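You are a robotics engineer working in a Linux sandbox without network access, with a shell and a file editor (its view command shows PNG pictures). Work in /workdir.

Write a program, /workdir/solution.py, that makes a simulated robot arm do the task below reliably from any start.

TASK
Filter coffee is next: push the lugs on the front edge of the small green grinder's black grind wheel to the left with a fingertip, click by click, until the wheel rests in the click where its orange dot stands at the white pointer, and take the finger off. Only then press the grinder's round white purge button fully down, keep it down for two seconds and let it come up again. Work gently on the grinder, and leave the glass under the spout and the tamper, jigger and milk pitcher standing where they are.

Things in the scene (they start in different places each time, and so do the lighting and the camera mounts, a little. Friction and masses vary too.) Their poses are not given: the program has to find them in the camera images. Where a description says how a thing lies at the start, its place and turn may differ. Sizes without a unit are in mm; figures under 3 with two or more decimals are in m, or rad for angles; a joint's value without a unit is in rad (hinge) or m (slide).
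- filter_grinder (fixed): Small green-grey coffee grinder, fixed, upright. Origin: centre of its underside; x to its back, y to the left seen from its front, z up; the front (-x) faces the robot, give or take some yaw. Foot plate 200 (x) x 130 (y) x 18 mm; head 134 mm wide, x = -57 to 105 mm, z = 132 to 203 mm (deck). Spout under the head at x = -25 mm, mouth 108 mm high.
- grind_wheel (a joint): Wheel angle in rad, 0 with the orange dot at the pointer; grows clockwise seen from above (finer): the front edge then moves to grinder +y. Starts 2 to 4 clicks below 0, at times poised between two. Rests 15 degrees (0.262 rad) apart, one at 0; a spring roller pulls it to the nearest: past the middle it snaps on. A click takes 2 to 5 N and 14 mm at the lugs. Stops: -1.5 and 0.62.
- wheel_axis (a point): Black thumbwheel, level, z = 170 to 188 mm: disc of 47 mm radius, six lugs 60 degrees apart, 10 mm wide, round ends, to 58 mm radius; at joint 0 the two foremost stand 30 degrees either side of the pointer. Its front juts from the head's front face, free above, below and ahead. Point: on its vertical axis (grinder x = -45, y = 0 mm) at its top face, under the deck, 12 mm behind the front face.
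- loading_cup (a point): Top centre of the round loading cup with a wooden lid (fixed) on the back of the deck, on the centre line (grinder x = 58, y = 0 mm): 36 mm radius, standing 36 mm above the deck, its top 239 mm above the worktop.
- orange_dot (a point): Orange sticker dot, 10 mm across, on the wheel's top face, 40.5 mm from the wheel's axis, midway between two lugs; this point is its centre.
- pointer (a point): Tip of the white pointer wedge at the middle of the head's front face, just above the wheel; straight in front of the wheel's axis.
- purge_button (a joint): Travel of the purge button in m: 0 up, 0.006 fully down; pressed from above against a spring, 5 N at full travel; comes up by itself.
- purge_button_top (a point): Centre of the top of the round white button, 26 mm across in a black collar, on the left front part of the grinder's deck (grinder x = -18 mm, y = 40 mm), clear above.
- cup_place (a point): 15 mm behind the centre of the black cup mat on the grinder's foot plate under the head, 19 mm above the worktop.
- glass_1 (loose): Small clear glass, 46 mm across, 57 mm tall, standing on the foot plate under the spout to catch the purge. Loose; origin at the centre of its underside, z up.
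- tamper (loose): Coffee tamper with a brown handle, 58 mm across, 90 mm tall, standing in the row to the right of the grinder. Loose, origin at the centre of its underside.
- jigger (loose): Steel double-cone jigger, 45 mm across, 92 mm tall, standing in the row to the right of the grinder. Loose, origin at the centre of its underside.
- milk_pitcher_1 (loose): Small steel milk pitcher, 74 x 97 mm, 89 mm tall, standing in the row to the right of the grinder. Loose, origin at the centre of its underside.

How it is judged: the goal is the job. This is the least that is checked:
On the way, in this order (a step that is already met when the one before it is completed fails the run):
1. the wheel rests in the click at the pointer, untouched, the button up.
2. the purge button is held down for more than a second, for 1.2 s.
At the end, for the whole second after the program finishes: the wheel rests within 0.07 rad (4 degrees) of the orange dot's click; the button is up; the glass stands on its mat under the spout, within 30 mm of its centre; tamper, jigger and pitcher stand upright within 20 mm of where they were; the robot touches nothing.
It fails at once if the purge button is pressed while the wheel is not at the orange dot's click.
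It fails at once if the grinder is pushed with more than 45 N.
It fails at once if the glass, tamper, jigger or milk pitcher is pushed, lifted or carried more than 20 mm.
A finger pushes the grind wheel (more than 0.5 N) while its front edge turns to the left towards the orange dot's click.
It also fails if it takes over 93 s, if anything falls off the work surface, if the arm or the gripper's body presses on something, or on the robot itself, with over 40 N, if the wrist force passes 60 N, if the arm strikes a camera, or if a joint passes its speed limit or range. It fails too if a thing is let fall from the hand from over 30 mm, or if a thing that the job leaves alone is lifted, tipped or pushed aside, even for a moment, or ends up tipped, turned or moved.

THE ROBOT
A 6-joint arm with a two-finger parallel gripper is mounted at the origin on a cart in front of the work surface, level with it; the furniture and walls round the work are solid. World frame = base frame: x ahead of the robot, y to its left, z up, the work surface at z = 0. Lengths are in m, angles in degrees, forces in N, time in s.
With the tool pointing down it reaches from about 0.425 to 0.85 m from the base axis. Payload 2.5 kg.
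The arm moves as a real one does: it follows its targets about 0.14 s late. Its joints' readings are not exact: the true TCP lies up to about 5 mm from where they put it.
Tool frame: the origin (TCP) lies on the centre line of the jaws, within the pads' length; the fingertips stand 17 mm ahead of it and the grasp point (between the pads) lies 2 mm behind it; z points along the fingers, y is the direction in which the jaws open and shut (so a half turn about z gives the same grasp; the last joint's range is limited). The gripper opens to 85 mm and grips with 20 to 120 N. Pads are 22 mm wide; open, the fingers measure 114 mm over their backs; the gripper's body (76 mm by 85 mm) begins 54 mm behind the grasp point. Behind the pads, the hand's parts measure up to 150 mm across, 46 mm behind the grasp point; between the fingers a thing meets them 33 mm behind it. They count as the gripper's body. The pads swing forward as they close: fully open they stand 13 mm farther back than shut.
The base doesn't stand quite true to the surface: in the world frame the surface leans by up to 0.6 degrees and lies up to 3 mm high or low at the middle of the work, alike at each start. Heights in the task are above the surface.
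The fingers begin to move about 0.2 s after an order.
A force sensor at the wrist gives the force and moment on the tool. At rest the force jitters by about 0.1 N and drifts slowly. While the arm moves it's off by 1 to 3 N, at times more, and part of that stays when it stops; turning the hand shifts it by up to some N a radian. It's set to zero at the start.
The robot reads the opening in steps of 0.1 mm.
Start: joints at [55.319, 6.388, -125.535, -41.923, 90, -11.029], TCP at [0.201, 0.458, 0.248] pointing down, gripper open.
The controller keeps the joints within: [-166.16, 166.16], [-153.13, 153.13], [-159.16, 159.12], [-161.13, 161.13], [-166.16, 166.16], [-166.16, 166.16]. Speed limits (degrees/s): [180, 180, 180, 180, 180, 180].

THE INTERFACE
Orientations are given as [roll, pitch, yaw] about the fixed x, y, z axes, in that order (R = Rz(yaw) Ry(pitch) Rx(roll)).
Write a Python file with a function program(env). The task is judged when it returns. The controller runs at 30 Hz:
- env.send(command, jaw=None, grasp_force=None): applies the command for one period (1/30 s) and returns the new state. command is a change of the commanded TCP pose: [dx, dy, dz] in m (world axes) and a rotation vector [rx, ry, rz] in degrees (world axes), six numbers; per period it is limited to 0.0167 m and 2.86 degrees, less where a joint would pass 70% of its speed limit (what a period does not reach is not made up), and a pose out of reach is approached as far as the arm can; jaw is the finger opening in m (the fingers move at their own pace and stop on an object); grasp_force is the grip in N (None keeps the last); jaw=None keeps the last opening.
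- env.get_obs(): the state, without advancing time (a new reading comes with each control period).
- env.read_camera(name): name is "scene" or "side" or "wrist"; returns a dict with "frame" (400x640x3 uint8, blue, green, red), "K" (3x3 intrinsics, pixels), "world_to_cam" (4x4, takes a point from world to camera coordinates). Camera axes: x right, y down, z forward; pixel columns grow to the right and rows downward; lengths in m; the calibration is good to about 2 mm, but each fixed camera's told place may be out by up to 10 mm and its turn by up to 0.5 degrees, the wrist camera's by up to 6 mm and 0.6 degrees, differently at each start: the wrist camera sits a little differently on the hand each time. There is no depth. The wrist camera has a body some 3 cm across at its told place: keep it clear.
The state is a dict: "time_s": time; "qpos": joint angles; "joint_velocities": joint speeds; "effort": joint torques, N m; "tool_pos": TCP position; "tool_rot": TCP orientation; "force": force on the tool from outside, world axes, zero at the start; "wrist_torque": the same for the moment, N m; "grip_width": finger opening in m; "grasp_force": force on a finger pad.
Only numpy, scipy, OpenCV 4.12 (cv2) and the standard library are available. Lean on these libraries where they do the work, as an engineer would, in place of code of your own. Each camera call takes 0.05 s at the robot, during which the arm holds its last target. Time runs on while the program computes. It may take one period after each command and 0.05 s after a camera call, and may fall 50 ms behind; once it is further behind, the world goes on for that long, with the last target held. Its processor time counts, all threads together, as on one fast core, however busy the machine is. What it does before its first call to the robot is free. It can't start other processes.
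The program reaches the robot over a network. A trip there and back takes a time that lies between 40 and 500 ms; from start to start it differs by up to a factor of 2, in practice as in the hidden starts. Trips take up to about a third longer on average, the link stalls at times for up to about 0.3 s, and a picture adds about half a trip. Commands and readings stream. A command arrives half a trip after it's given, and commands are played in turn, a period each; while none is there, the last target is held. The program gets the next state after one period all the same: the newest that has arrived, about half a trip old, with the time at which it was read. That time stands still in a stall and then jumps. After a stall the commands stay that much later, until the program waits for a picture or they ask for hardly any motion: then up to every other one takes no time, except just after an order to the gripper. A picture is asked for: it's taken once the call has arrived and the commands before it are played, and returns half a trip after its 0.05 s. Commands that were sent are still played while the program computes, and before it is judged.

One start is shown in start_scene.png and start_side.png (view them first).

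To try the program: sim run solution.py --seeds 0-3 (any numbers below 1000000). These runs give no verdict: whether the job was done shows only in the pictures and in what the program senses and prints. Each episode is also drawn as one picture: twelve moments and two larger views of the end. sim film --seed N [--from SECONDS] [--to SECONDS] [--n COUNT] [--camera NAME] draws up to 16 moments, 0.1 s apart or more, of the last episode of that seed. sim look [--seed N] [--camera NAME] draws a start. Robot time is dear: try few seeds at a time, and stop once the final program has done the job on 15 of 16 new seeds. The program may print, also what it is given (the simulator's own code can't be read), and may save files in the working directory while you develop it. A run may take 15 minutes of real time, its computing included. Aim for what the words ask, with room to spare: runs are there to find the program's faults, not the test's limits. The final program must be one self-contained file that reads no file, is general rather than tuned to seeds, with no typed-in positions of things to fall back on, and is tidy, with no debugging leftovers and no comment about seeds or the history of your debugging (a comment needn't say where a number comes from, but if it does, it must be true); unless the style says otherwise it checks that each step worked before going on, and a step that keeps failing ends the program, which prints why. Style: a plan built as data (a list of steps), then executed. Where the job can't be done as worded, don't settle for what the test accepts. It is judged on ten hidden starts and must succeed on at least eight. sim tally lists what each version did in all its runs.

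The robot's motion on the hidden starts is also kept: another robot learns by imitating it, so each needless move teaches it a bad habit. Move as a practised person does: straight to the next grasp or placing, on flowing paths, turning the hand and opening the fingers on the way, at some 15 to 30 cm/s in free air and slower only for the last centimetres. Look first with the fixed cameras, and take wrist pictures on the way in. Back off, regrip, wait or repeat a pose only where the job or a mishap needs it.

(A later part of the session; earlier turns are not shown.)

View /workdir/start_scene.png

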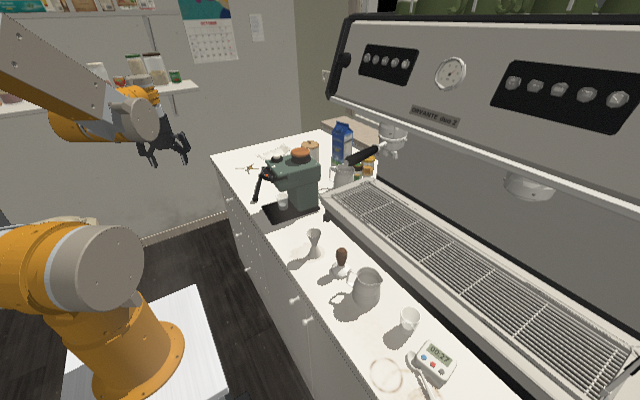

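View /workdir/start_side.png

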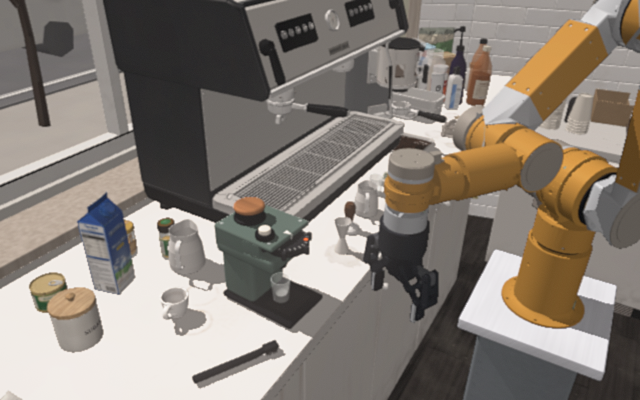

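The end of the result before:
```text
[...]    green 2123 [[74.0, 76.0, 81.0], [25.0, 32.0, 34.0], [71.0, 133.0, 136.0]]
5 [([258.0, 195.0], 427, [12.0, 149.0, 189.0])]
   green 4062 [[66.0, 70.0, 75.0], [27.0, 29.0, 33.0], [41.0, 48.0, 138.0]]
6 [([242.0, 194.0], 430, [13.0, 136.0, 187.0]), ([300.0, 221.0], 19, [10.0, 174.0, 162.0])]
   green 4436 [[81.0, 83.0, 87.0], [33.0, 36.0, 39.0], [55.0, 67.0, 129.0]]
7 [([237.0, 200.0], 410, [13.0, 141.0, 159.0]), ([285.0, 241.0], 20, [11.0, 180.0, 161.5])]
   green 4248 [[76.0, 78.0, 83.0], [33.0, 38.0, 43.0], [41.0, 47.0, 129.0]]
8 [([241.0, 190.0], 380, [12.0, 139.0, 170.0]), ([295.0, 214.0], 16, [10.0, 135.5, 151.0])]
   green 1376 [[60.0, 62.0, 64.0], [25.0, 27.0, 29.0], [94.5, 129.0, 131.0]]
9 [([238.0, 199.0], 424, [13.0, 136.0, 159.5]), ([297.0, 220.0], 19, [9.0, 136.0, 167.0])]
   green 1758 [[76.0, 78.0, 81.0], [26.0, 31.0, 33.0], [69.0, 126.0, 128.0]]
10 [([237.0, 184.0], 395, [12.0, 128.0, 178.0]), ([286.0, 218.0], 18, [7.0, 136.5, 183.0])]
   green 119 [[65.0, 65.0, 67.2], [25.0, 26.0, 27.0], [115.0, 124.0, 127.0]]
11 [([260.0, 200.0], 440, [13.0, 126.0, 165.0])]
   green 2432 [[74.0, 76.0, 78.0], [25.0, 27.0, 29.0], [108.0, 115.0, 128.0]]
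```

```bash
cd /workdir; cat > probe1.py <<'E'
import numpy as np, pickle
from scipy.spatial.transform import Rotation as Ro
def program(env):
    np.set_printoptions(precision=4,suppress=True)
    o=env.get_obs(); S={'p':o['tool_pos'].copy(),'R':Ro.from_euler('xyz',o['tool_rot'],degrees=True)}
    log=[];pics=[]
    def go(p,yaw,T,jaw=None,pitch=0):
        R=Ro.from_euler('xyz',[180,pitch,yaw],degrees=True); p=np.array(p)
        dp=p-S['p']; dr=(R*S['R'].inv()).as_rotvec(degrees=True)
        t=np.linspace(0,1,int(T*30)+1); s=10*t**3-15*t**4+6*t**5
        for ds,ss in zip(np.diff(s),s[1:]):
            o=env.send(np.r_[dp*ds,dr*ds],jaw=jaw); log.append((S['p']+dp*ss,o))
        S['p']=p;S['R']=R
    def shot(wait=12):
        for i in range(wait): log.append((S['p'],env.send(np.zeros(6))))
        r=env.read_camera('wrist'); o=env.send(np.zeros(6)); r['obs']=o; pics.append(r)
        print(o['time_s'],S['p'],o['tool_pos'],o['tool_rot'],o['qpos'],o['force'],o['grip_width'])
    go([.47,.32,.36],-12,2.4); shot(0); shot()
    go([.47,.32,.30],-12,1,jaw=0); shot()
    go([.45,.33,.25],-12,1); shot()
    go([.44,.33,.20],-12,1); shot()
    go([.52,.33,.29],-12,1.2); shot()
    go([.48,.33,.29],25,1.2); shot()
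    pickle.dump((pics,log),open('d/p1.pkl','wb'))
E
sim run probe1.py --seeds 0-0; python3 -c "
import pickle,cv2,numpy as np
p,l=pickle.load(open('d/p1.pkl','rb'))
t=[x['frame'] for x in p[1:]]
cv2.imwrite('d/m.png',np.vstack([np.hstack(t[i:i+2]) for i in (0,2,4)]))"
```

View /workdir/d/m.png

```text
seed 0: ran (14.65 s)
  peaks (forces smoothed over 0.04 s; joint_speed as a share of its limit): {'wrist_N': 0.79, 'joint_speed': 0.3}
  printed:
    2.725 [0.47 0.32 0.36] [0.4704 0.3212 0.3634] [179.8917  -0.5283 -11.9623] [ 24.815    7.2697 -99.5315 -17.1596  89.597   36.7766] [ 0.9089 -0.883  -0.5752] 0.085436
    3.5667 [0.47 0.32 0.36] [0.4708 0.3211 0.3635] [179.8942  -0.5391 -12.0006] [ 24.7909   7.2896 -99.4971 -17.155   89.5924  36.7907] [ 0.9925 -1.0076 -0.1385] 0.085436
    5.3917 [0.47 0.32 0.3 ] [0.4708 0.3211 0.3035] [179.8974  -0.5428 -11.9999] [  24.7913   11.1232 -107.246   -28.7424   89.5928   36.7903] [ 0.5989 -0.8781 -0.1963] 0.0
    7.2417 [0.45 0.33 0.25] [0.4508 0.3311 0.2536] [179.8992  -0.5509 -12.0016] [  26.6135   14.3653 -114.3907  -39.1235   89.5775   38.6142] [ 0.8524 -0.5964 -0.1642] 0.0
    9.0667 [0.44 0.33 0.2 ] [0.4408 0.3311 0.2036] [179.902   -0.5498 -11.9998] [  27.0893   19.6328 -119.849   -49.8467   89.5773   39.0883] [ 0.739  -1.1    -0.1243] 0.0
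    11.0917 [0.52 0.33 0.29] [0.5207 0.331  0.2934] [179.8703  -0.5443 -11.9969] [ 23.6774  18.9226 -98.9332 -28.2223  89.5772  35.6736] [ 0.811  -0.8596  0.0223] 0.0
    13.1167 [0.48 0.33 0.29] [0.4808 0.3311 0.2935] [179.8949  -0.5319  24.9983] [  25.161    13.962  -105.9039  -30.3976   89.8933    0.1627] [ 0.9221 -0.2424 -0.0397] 0.0
seed 0 drawn, picture: /workdir/pics/film_2_0.png
1 run
```

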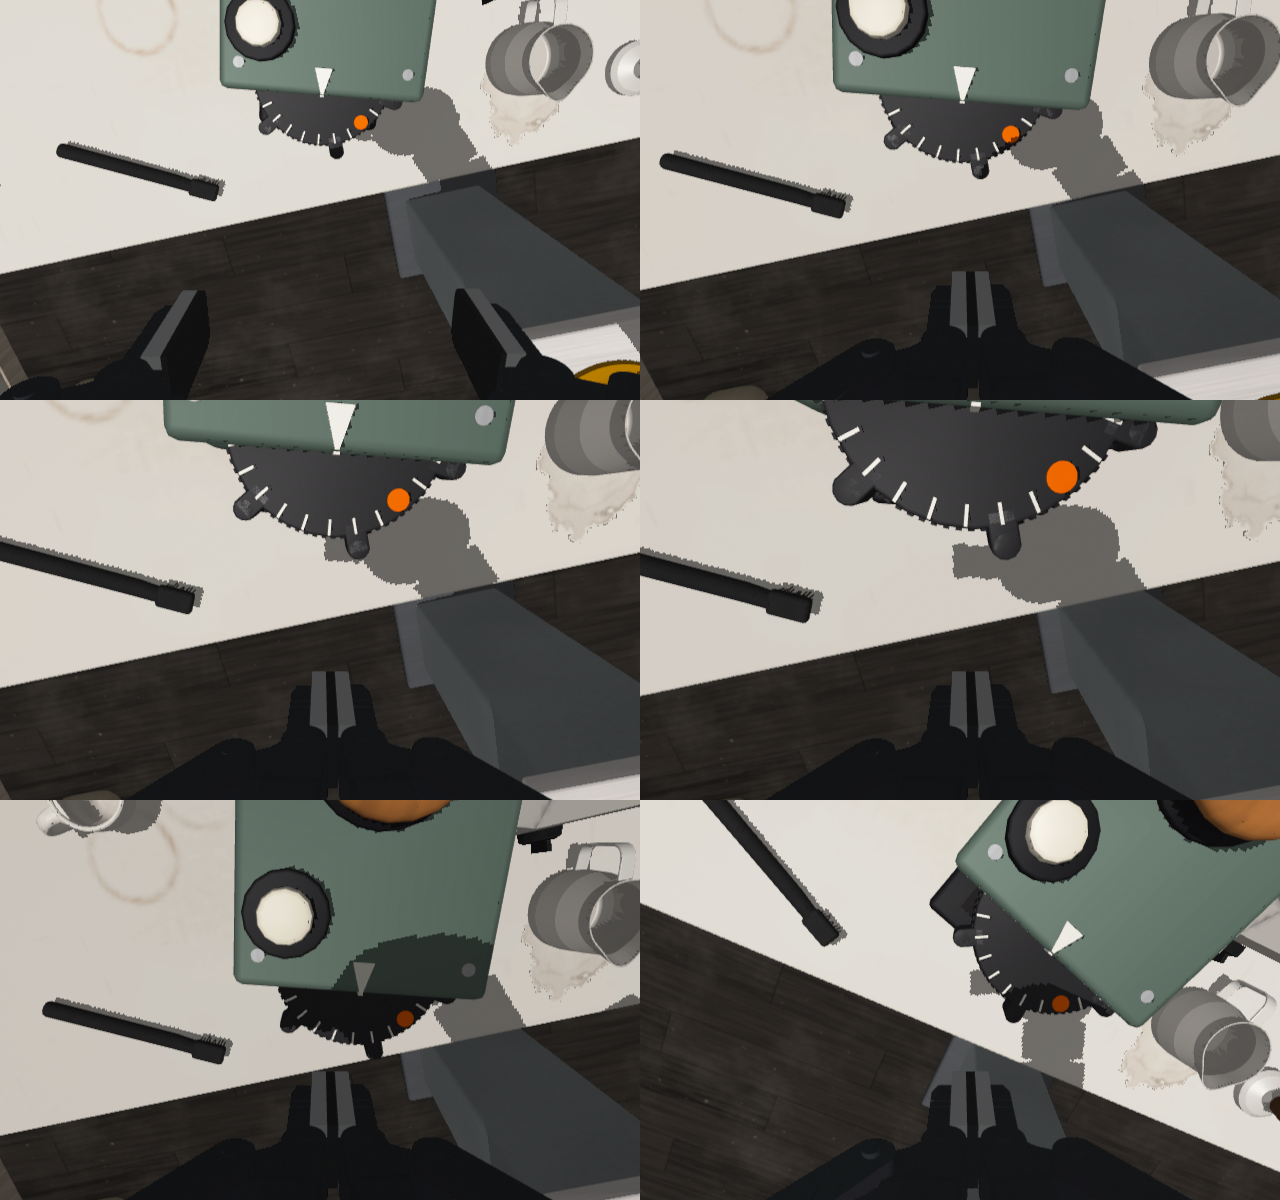

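```bash
cd /workdir; cat > t2.py <<'E'
import cv2,numpy as np,pickle
from scipy.spatial.transform import Rotation as Ro
np.set_printoptions(precision=4,suppress=True,linewidth=200)
p,l=pickle.load(open('d/p1.pkl','rb'))
for c,o in l[:24:2]+l[24:90:6]: print(o['time_s'],c,o['tool_pos'],o['tool_rot'],o['force'])
for r in p:
    T=np.eye(4);T[:3,:3]=Ro.from_euler('xyz',r['obs']['tool_rot'],degrees=True).as_matrix();T[:3,3]=r['obs']['tool_pos']
    X=np.linalg.inv(r['world_to_cam']@T); print(X[:3,3],Ro.from_matrix(X[:3,:3]).as_euler('xyz',degrees=True))
cv2.imwrite('d/a.png',np.vstack([cv2.resize(p[3]['frame'][0:180,140:540],None,fx=4,fy=4,interpolation=cv2.INTER_NEAREST),cv2.resize(np.clip(p[3]['frame'][250:400,130:530]*2.5,0,255).astype('u1'),None,fx=4,fy=4,interpolation=cv2.INTER_NEAREST)]))
E
python3 t2.py
```

View /workdir/d/a.png

View /workdir/pics/film_2_0.png

```text
0.0 [0.1998 0.4569 0.2448] [0.1998 0.4569 0.2448] [-179.8948    0.5404   66.3487] [0. 0. 0.]
0.0 [0.2    0.4568 0.2449] [0.1998 0.4569 0.2448] [-179.8948    0.5404   66.3487] [0. 0. 0.]
0.0583 [0.2006 0.4565 0.2451] [0.1998 0.4569 0.2448] [-179.8945    0.5397   66.3486] [0.1039 0.0348 0.0344]
0.1167 [0.202  0.4558 0.2457] [0.1998 0.4569 0.2448] [-179.895     0.5385   66.3484] [ 0.1203 -0.0069 -0.003 ]
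0.1833 [0.2042 0.4547 0.2466] [0.1998 0.4569 0.2448] [-179.8952    0.5385   66.3487] [0.0637 0.1355 0.0167]
0.25 [0.2074 0.4531 0.248 ] [0.1998 0.4569 0.2448] [-179.8951    0.5373   66.3483] [-0.0798 -0.1632  0.0065]
0.325 [0.2117 0.4509 0.2499] [0.1999 0.4569 0.2449] [-179.8949    0.5324   66.348 ] [-0.1319  0.0929  0.0961]
0.375 [0.2173 0.4481 0.2522] [0.2001 0.4568 0.2451] [-179.8982    0.5094   66.2489] [-0.6348  0.441   0.3518]
0.4583 [0.224  0.4447 0.2551] [0.2018 0.4567 0.2468] [-179.9386    0.3022   65.8393] [-0.315   0.0104 -0.0563]
0.5167 [0.2319 0.4406 0.2585] [0.2038 0.4562 0.2485] [-179.9688    0.1466   65.3392] [-0.1771  0.4    -0.5041]
0.5833 [0.241  0.4361 0.2623] [0.2066 0.4548 0.2501] [-179.9769    0.1039   64.5151] [-1.7777  0.4866 -1.0295]
0.65 [0.2511 0.4309 0.2666] [0.2105 0.4528 0.2519] [-179.9819    0.0788   63.3861] [-0.6896  1.2736 -0.0004]
0.725 [0.2622 0.4253 0.2714] [0.2162 0.45   0.2546] [-179.9897    0.0344   61.7261] [-1.3073 -0.8104 -0.459 ]
0.925 [0.3002 0.406  0.2876] [0.2374 0.4395 0.264 ] [179.967   -0.0614  55.6565] [-0.6893 -0.1717 -1.4392]
1.1083 [0.3419 0.3849 0.3054] [0.2649 0.4255 0.2756] [179.9287  -0.0923  47.6714] [ 0.23    0.7743 -0.4114]
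1.3167 [0.3829 0.3641 0.3229] [0.3045 0.4055 0.2925] [179.8867  -0.1783  36.215 ] [-1.6548 -0.0686 -1.0089]
1.525 [0.4187 0.346  0.3381] [0.3477 0.3834 0.3117] [179.8767  -0.3491  23.6687] [-0.4666  0.6361  0.4436]
1.725 [0.4458 0.3322 0.3497] [0.388  0.3629 0.3294] [179.9015  -0.4869  11.987 ] [ 1.616   0.6137 -0.6142]
1.9167 [0.4624 0.3238 0.3568] [0.4214 0.3457 0.3435] [179.9156  -0.5373   2.2978] [ 2.2579 -0.8731  0.5913]
2.125 [0.4692 0.3204 0.3597] [0.4485 0.3318 0.3548] [179.9284  -0.5683  -5.5618] [ 0.1008 -0.6775  0.1967]
2.7583 [0.47 0.32 0.36] [0.4705 0.3212 0.3634] [179.8922  -0.5299 -11.9699] [ 0.9637 -0.8181 -0.3645]
2.9583 [0.47 0.32 0.36] [0.4706 0.3212 0.3635] [179.8941  -0.536  -11.9893] [ 0.9606 -0.8713 -0.1918]
3.6 [0.47 0.32 0.36] [0.4708 0.3211 0.3635] [179.8945  -0.5387 -12.0006] [ 0.8599 -0.9444 -0.2546]
[ 0.0759 -0.0004 -0.1261] [-17.6032  -0.0754  89.8766]
[ 0.0767 -0.     -0.1264] [-17.609   -0.0688  90.1047]
[ 0.0767  0.     -0.1268] [-17.5795  -0.0903  90.1064]
[ 0.0768  0.     -0.1266] [-17.5954  -0.0793  90.1093]
[ 0.0767 -0.     -0.1266] [-17.5938  -0.0809  90.106 ]
[ 0.0766 -0.     -0.1262] [-17.6202  -0.0608  90.1006]
[ 0.0768  0.0001 -0.1263] [-17.6214  -0.0688  90.1178]
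```

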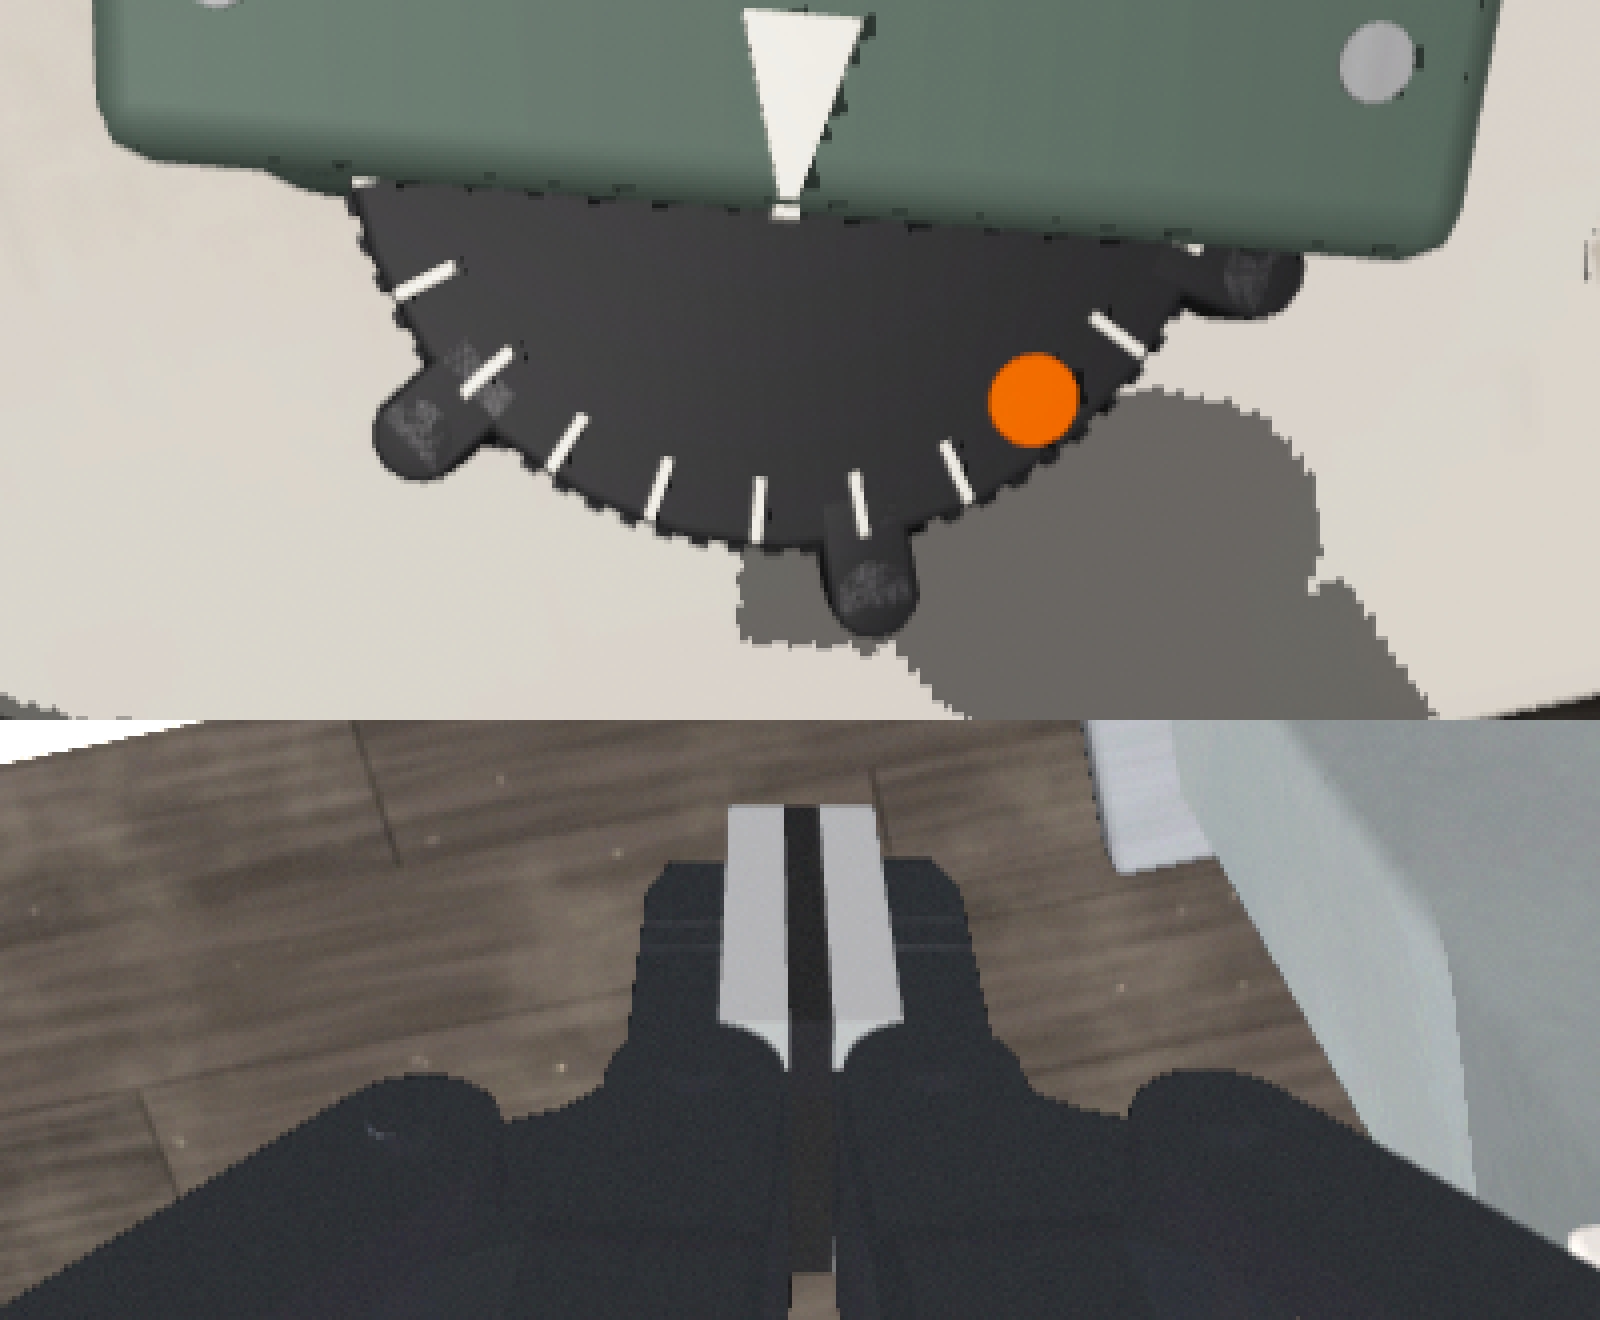

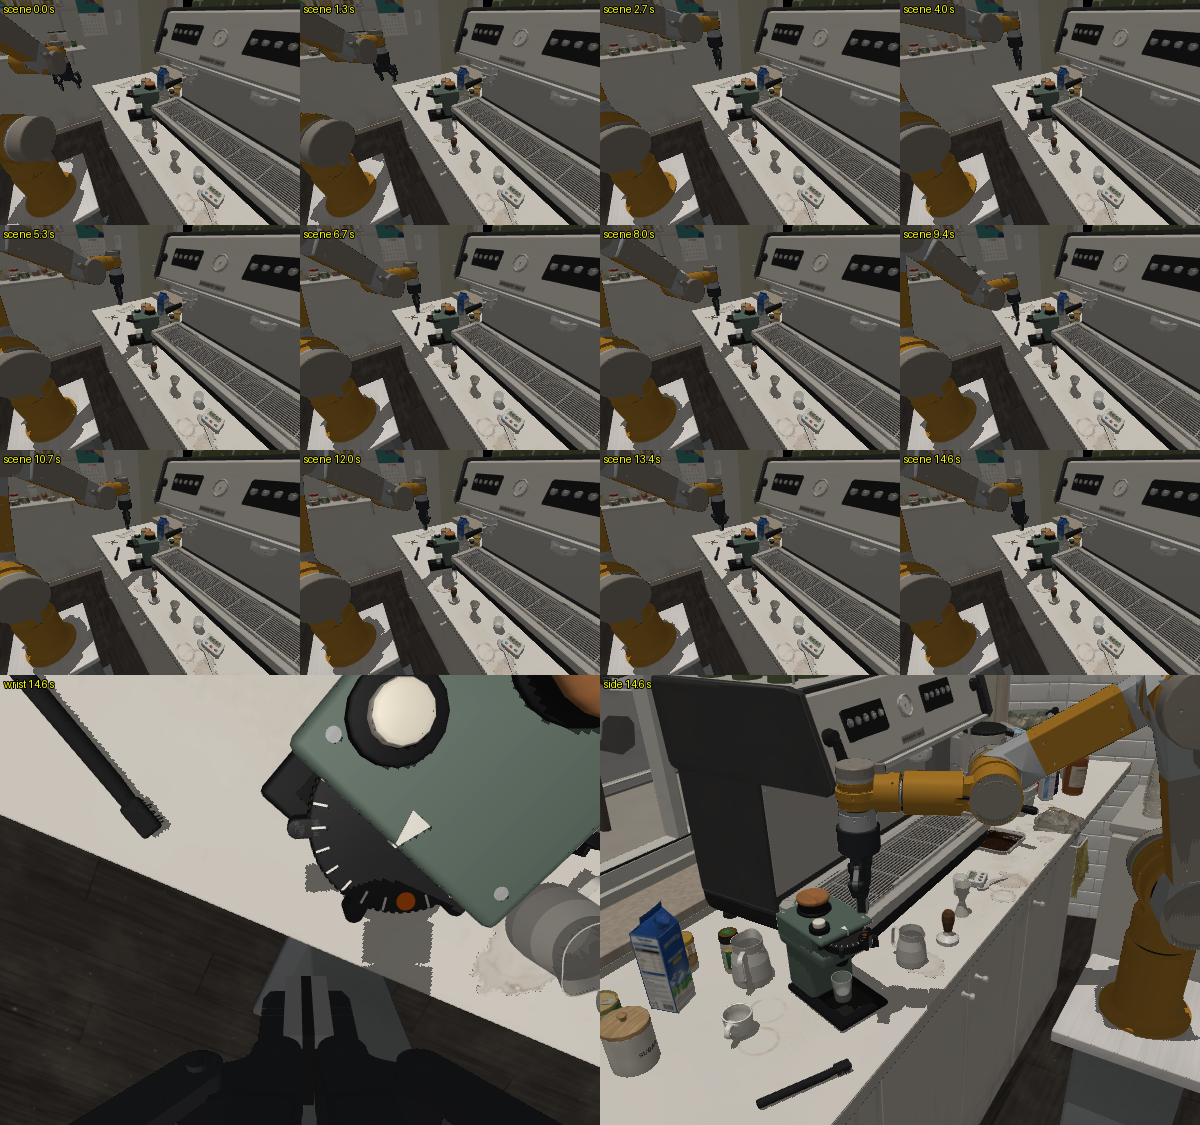

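```bash
cd /workdir; cat > t3.py <<'E'
import cv2,numpy as np,pickle
np.set_printoptions(precision=4,suppress=True,linewidth=200)
p,l=pickle.load(open('d/p1.pkl','rb'))
t=[]
for r in p:
    im=r['frame']; g=np.log(cv2.GaussianBlur(im.min(2).astype('f4'),(0,0),.6)+12)
    th=cv2.morphologyEx(g,cv2.MORPH_TOPHAT,cv2.getStructuringElement(cv2.MORPH_ELLIPSE,(35,35)))
    n,lab,st,c=cv2.connectedComponentsWithStats((th>.28).astype('u1'))
    v=cv2.cvtColor(np.clip(th*200,0,255).astype('u1'),cv2.COLOR_GRAY2BGR); v[th>.28,0]=0
    t.append(v)
t[0]=p[0]['frame']
cv2.imwrite('d/m.png',np.vstack([np.hstack(x) for x in (t[0:2],t[2:4],t[5:7])]))
E
python3 t3.py
```

View /workdir/d/m.png

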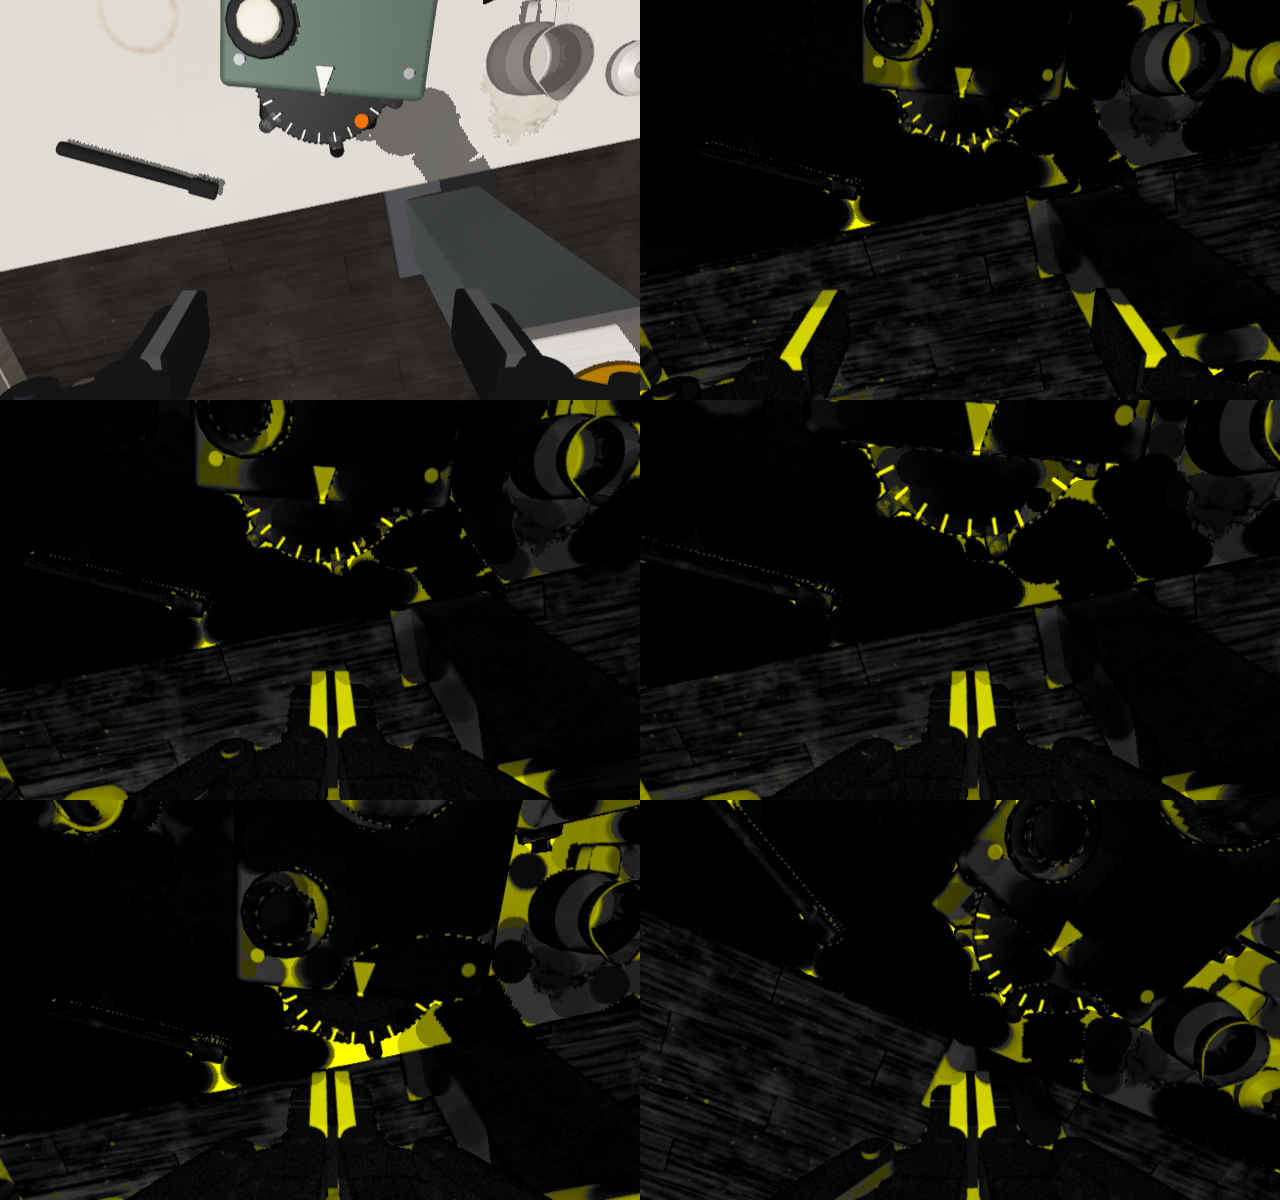

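```bash
cd /workdir; cat > cal.py <<'E'
import cv2,numpy as np,pickle
from scipy.spatial.transform import Rotation as Ro
from scipy.optimize import least_squares
from scipy.ndimage import map_coordinates
np.set_printoptions(precision=4,suppress=True,linewidth=200)
p,l=pickle.load(open('d/p1.pkl','rb')); p=p[1:]
def tool(r):
    T=np.eye(4);T[:3,:3]=Ro.from_euler('xyz',r['obs']['tool_rot'],degrees=True).as_matrix();T[:3,3]=r['obs']['tool_pos'];return T
X=np.linalg.inv(p[3]['world_to_cam']@tool(p[3]))
def circ(cx,cy,z,r,n=16):
    a=np.arange(n)*2*np.pi/n;N=np.c_[np.cos(a),np.sin(a),0*a];return N*r+[cx,cy,z],N
def seg(a,b,z,n):
    a=np.r_[a,z];b=np.r_[b,z];t=(np.arange(n)+1)/(n+1);d=(b-a)/np.linalg.norm(b-a)
    return a+t[:,None]*(b-a),np.tile([d[1],-d[0],0],(n,1))
G0=dict(sx=-45,sy=55,sz=203.5,sr=4,p0=-40,pw=6,p1=-56,pw1=1,pz=203.5,t0=39,t1=46,tw=.7,dr=5,bz=222,br=13,wz=188.3)
def model(g,th):
    o=[circ(g['sx'],g['sy'],g['sz'],g['sr']),circ(g['sx'],-g['sy'],g['sz'],g['sr'])]
    A,B,C,D=(g['p0'],-g['pw']),(g['p0'],g['pw']),(g['p1'],g['pw1']),(g['p1'],-g['pw1'])
    o+=[seg(A,B,g['pz'],5),seg(B,C,g['pz'],6),seg(D,A,g['pz'],6)]
    o.append(circ(-45-40.5*np.cos(th),40.5*np.sin(th),g['wz'],g['dr']))
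    for k in [-1,1,2,3,4,5,6,7]:
        a=th+k*np.pi/12;u=np.array([-np.cos(a),np.sin(a)]);w=np.array([-u[1],u[0]])*g['tw'];c=np.array([-45,0])
        o+=[seg(c+u*g['t0']-w,c+u*45-w,g['wz'],3),seg(c+u*45+w,c+u*g['t0']+w,g['wz'],3),seg(c+u*g['t0']+w,c+u*g['t0']-w,g['wz'],1)]
    o.append(circ(-18,40,g['bz'],g['br'],24))
    return np.vstack([a for a,b in o])/1e3,np.vstack([b for a,b in o])
def proj(r,W,P):
    c=P@W[:3,:3].T+W[:3,3];c=c@r['K'].T;return c[:,:2]/c[:,2:]
def pose(v):
    T=np.eye(4);T[:3,:3]=Ro.from_rotvec(v[3:]).as_matrix();T[:3,3]=v[:3];return T
def Wof(r,x):
    return np.linalg.inv(pose(x[7:13]))@r['world_to_cam']@pose(x[:6])
def edges(img,uv,n,k):
    s=np.arange(-k,k+.01,.25);q=uv[:,None]+s[None,:,None]*n[:,None]
    f=lambda d:map_coordinates(img,[q[...,1]+d*n[:,None,1],q[...,0]+d*n[:,None,0]],order=1,mode='nearest')
    g=f(-.7)-f(.7);i=g.argmax(1);m=g.max(1)
    w=np.clip(g-.5*m[:,None],0,None)*(abs(s-s[i][:,None])<1.6);off=(w*s).sum(1)/(w.sum(1)+1e-9)
    ok=(m>12)&(uv[:,1]>4)
    return uv+off[:,None]*n,ok
if __name__=='__main__':
    # init by hand-picked points
    pts=[(0,[(238,61.5),(408,74.5),(361,122)]),(1,[(215.5,58.5),(432,75),(370.5,134)]),(4,[(257.5,156),(468.5,170),(405,219)]),(5,[(355,52),(507.5,197),(421,204)])]
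    def f(x):
        r=[];g=dict(G0,sx=x[13],sy=x[14])
        P=np.array([[g['sx'],g['sy'],203],[g['sx'],-g['sy'],203],[-45-40.5*np.cos(x[6]),40.5*np.sin(x[6]),188]])/1e3
        for i,u in pts:r+=list((proj(p[i],Wof(p[i],x),P)-u).ravel())
        return np.r_[r,x[3:5]/.01,x[7:10]/.003,x[10:13]/.005,(x[13]+45)/10]
    x=least_squares(f,np.r_[.58,.3,0,0,0,-.2,-.7,np.zeros(6),-45,55],x_scale='jac').x;print(x,f(x))
    G0.update(sx=x[13],sy=x[14]);keys=list(G0);g0=np.array([G0[k] for k in keys],float);x=np.r_[x[:13],g0]
    ims=[cv2.GaussianBlur(r['frame'][...,2].astype('f4'),(0,0),.6) for r in p]
    for k in [8,6,4,3,2,2]:
        P,N=model(dict(zip(keys,x[13:])),x[6]);E=[]
        for r,im in zip(p,ims):
            W=Wof(r,x);uv=proj(r,W,P);t=proj(r,W,P+1e-4*np.cross([0,0,1],N))-uv;n=np.c_[t[:,1],-t[:,0]];n/=np.linalg.norm(n,axis=1)[:,None]
            n*=np.sign(((proj(r,W,P+1e-4*N)-uv)*n).sum(1))[:,None]
            e,ok=edges(im,uv,n,k);c=np.linalg.inv(W)[:3,3];d=c-[-.018,.04,0];d[2]=0
            ok[-24:]&=N[-24:]@d/np.linalg.norm(d)<0
            E.append((e,n,ok))
        def f(x):
            P,_=model(dict(zip(keys,x[13:])),x[6])
            return np.r_[np.concatenate([((proj(r,Wof(r,x),P)-e)*n).sum(1)[ok] for r,(e,n,ok) in zip(p,E)]),x[3:5]/.02,x[7:10]/.006,x[10:13]/.01,(x[13:]-g0)/8,(x[-1]-188.3)*10]
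        s=least_squares(f,x,loss='soft_l1',f_scale=.4,x_scale='jac');x=s.x
        print(k,np.median(abs(s.fun)),x[:13]);
    print({k:round(float(v),2) for k,v in zip(keys,x[13:])})
    Xt=X@pose(x[7:13]);print(X[:3,3],Xt[:3,3],np.degrees(x[10:13]))
    t=[]
    P,N=model(dict(zip(keys,x[13:])),x[6])
    for r in p:
        im=cv2.resize(r['frame'],None,fx=3,fy=3,interpolation=cv2.INTER_CUBIC)
        for u in proj(r,Wof(r,x),P):cv2.circle(im,tuple(np.round(u*3+1).astype(int)),1,(0,0,255),-1)
        t.append(im[:780,550:1600])
    cv2.imwrite('d/m.png',np.vstack([np.hstack([t[1],t[2]]),np.hstack(t[4:6])]))
    pickle.dump((x,Xt),open('d/cal.pkl','wb'))
E
python3 cal.py
```

View /workdir/d/m.png

```text
[  0.5911   0.2944   0.0099   0.0037  -0.0004  -0.2831  -0.7729  -0.0012  -0.0034  -0.001    0.0013   0.0021   0.0001 -40.6235  53.7327] [ 0.6464  0.0724  0.0587 -0.0264  0.0022 -0.0526 -0.0164 -0.0988 -0.6529 -0.1443 -0.0686 -0.0589 -0.2798 -0.4338  0.5135  0.4243  0.2349  0.1499 -0.4203  0.2112  0.2307 -0.0857 -0.1178 -0.1702
  0.3686 -0.0435 -0.4103 -1.1438 -0.347   0.2655  0.4231  0.0258  0.4377]
8 0.10364399173844721 [ 0.5914  0.2955  0.0075  0.0083 -0.0027 -0.2845 -0.7855 -0.0027 -0.0041 -0.0006 -0.0002  0.0079  0.001 ]
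6 0.10356226079083376 [ 0.5916  0.2953  0.0076  0.0076 -0.0038 -0.2845 -0.7853 -0.0026 -0.0041 -0.0006 -0.0001  0.0078  0.0011]
4 0.10151578013944865 [ 0.5916  0.2952  0.0076  0.0074 -0.0036 -0.2843 -0.785  -0.0026 -0.0041 -0.0006 -0.0001  0.0078  0.0011]
3 0.10089962483804245 [ 0.5916  0.2952  0.0076  0.0074 -0.0036 -0.2843 -0.785  -0.0026 -0.0041 -0.0006 -0.0001  0.0078  0.0011]
2 0.1007390513937675 [ 0.5916  0.2952  0.0076  0.0074 -0.0036 -0.2843 -0.785  -0.0026 -0.0041 -0.0006 -0.0001  0.0078  0.0011]
2 0.10073973650557874 [ 0.5916  0.2952  0.0076  0.0074 -0.0036 -0.2843 -0.785  -0.0026 -0.0041 -0.0006 -0.0001  0.0078  0.0011]
{'sx': -39.97, 'sy': 53.99, 'sz': 203.56, 'sr': 3.48, 'p0': -39.89, 'pw': 5.68, 'p1': -55.98, 'pw1': 0.92, 'pz': 203.57, 't0': 38.9, 't1': 46.0, 'tw': 0.7, 'dr': 4.86, 'bz': 222.97, 'br': 12.4, 'wz': 188.3}
[ 0.0767 -0.     -0.1266] [ 0.0809 -0.0027 -0.1259] [-0.0069  0.4463  0.0621]
```

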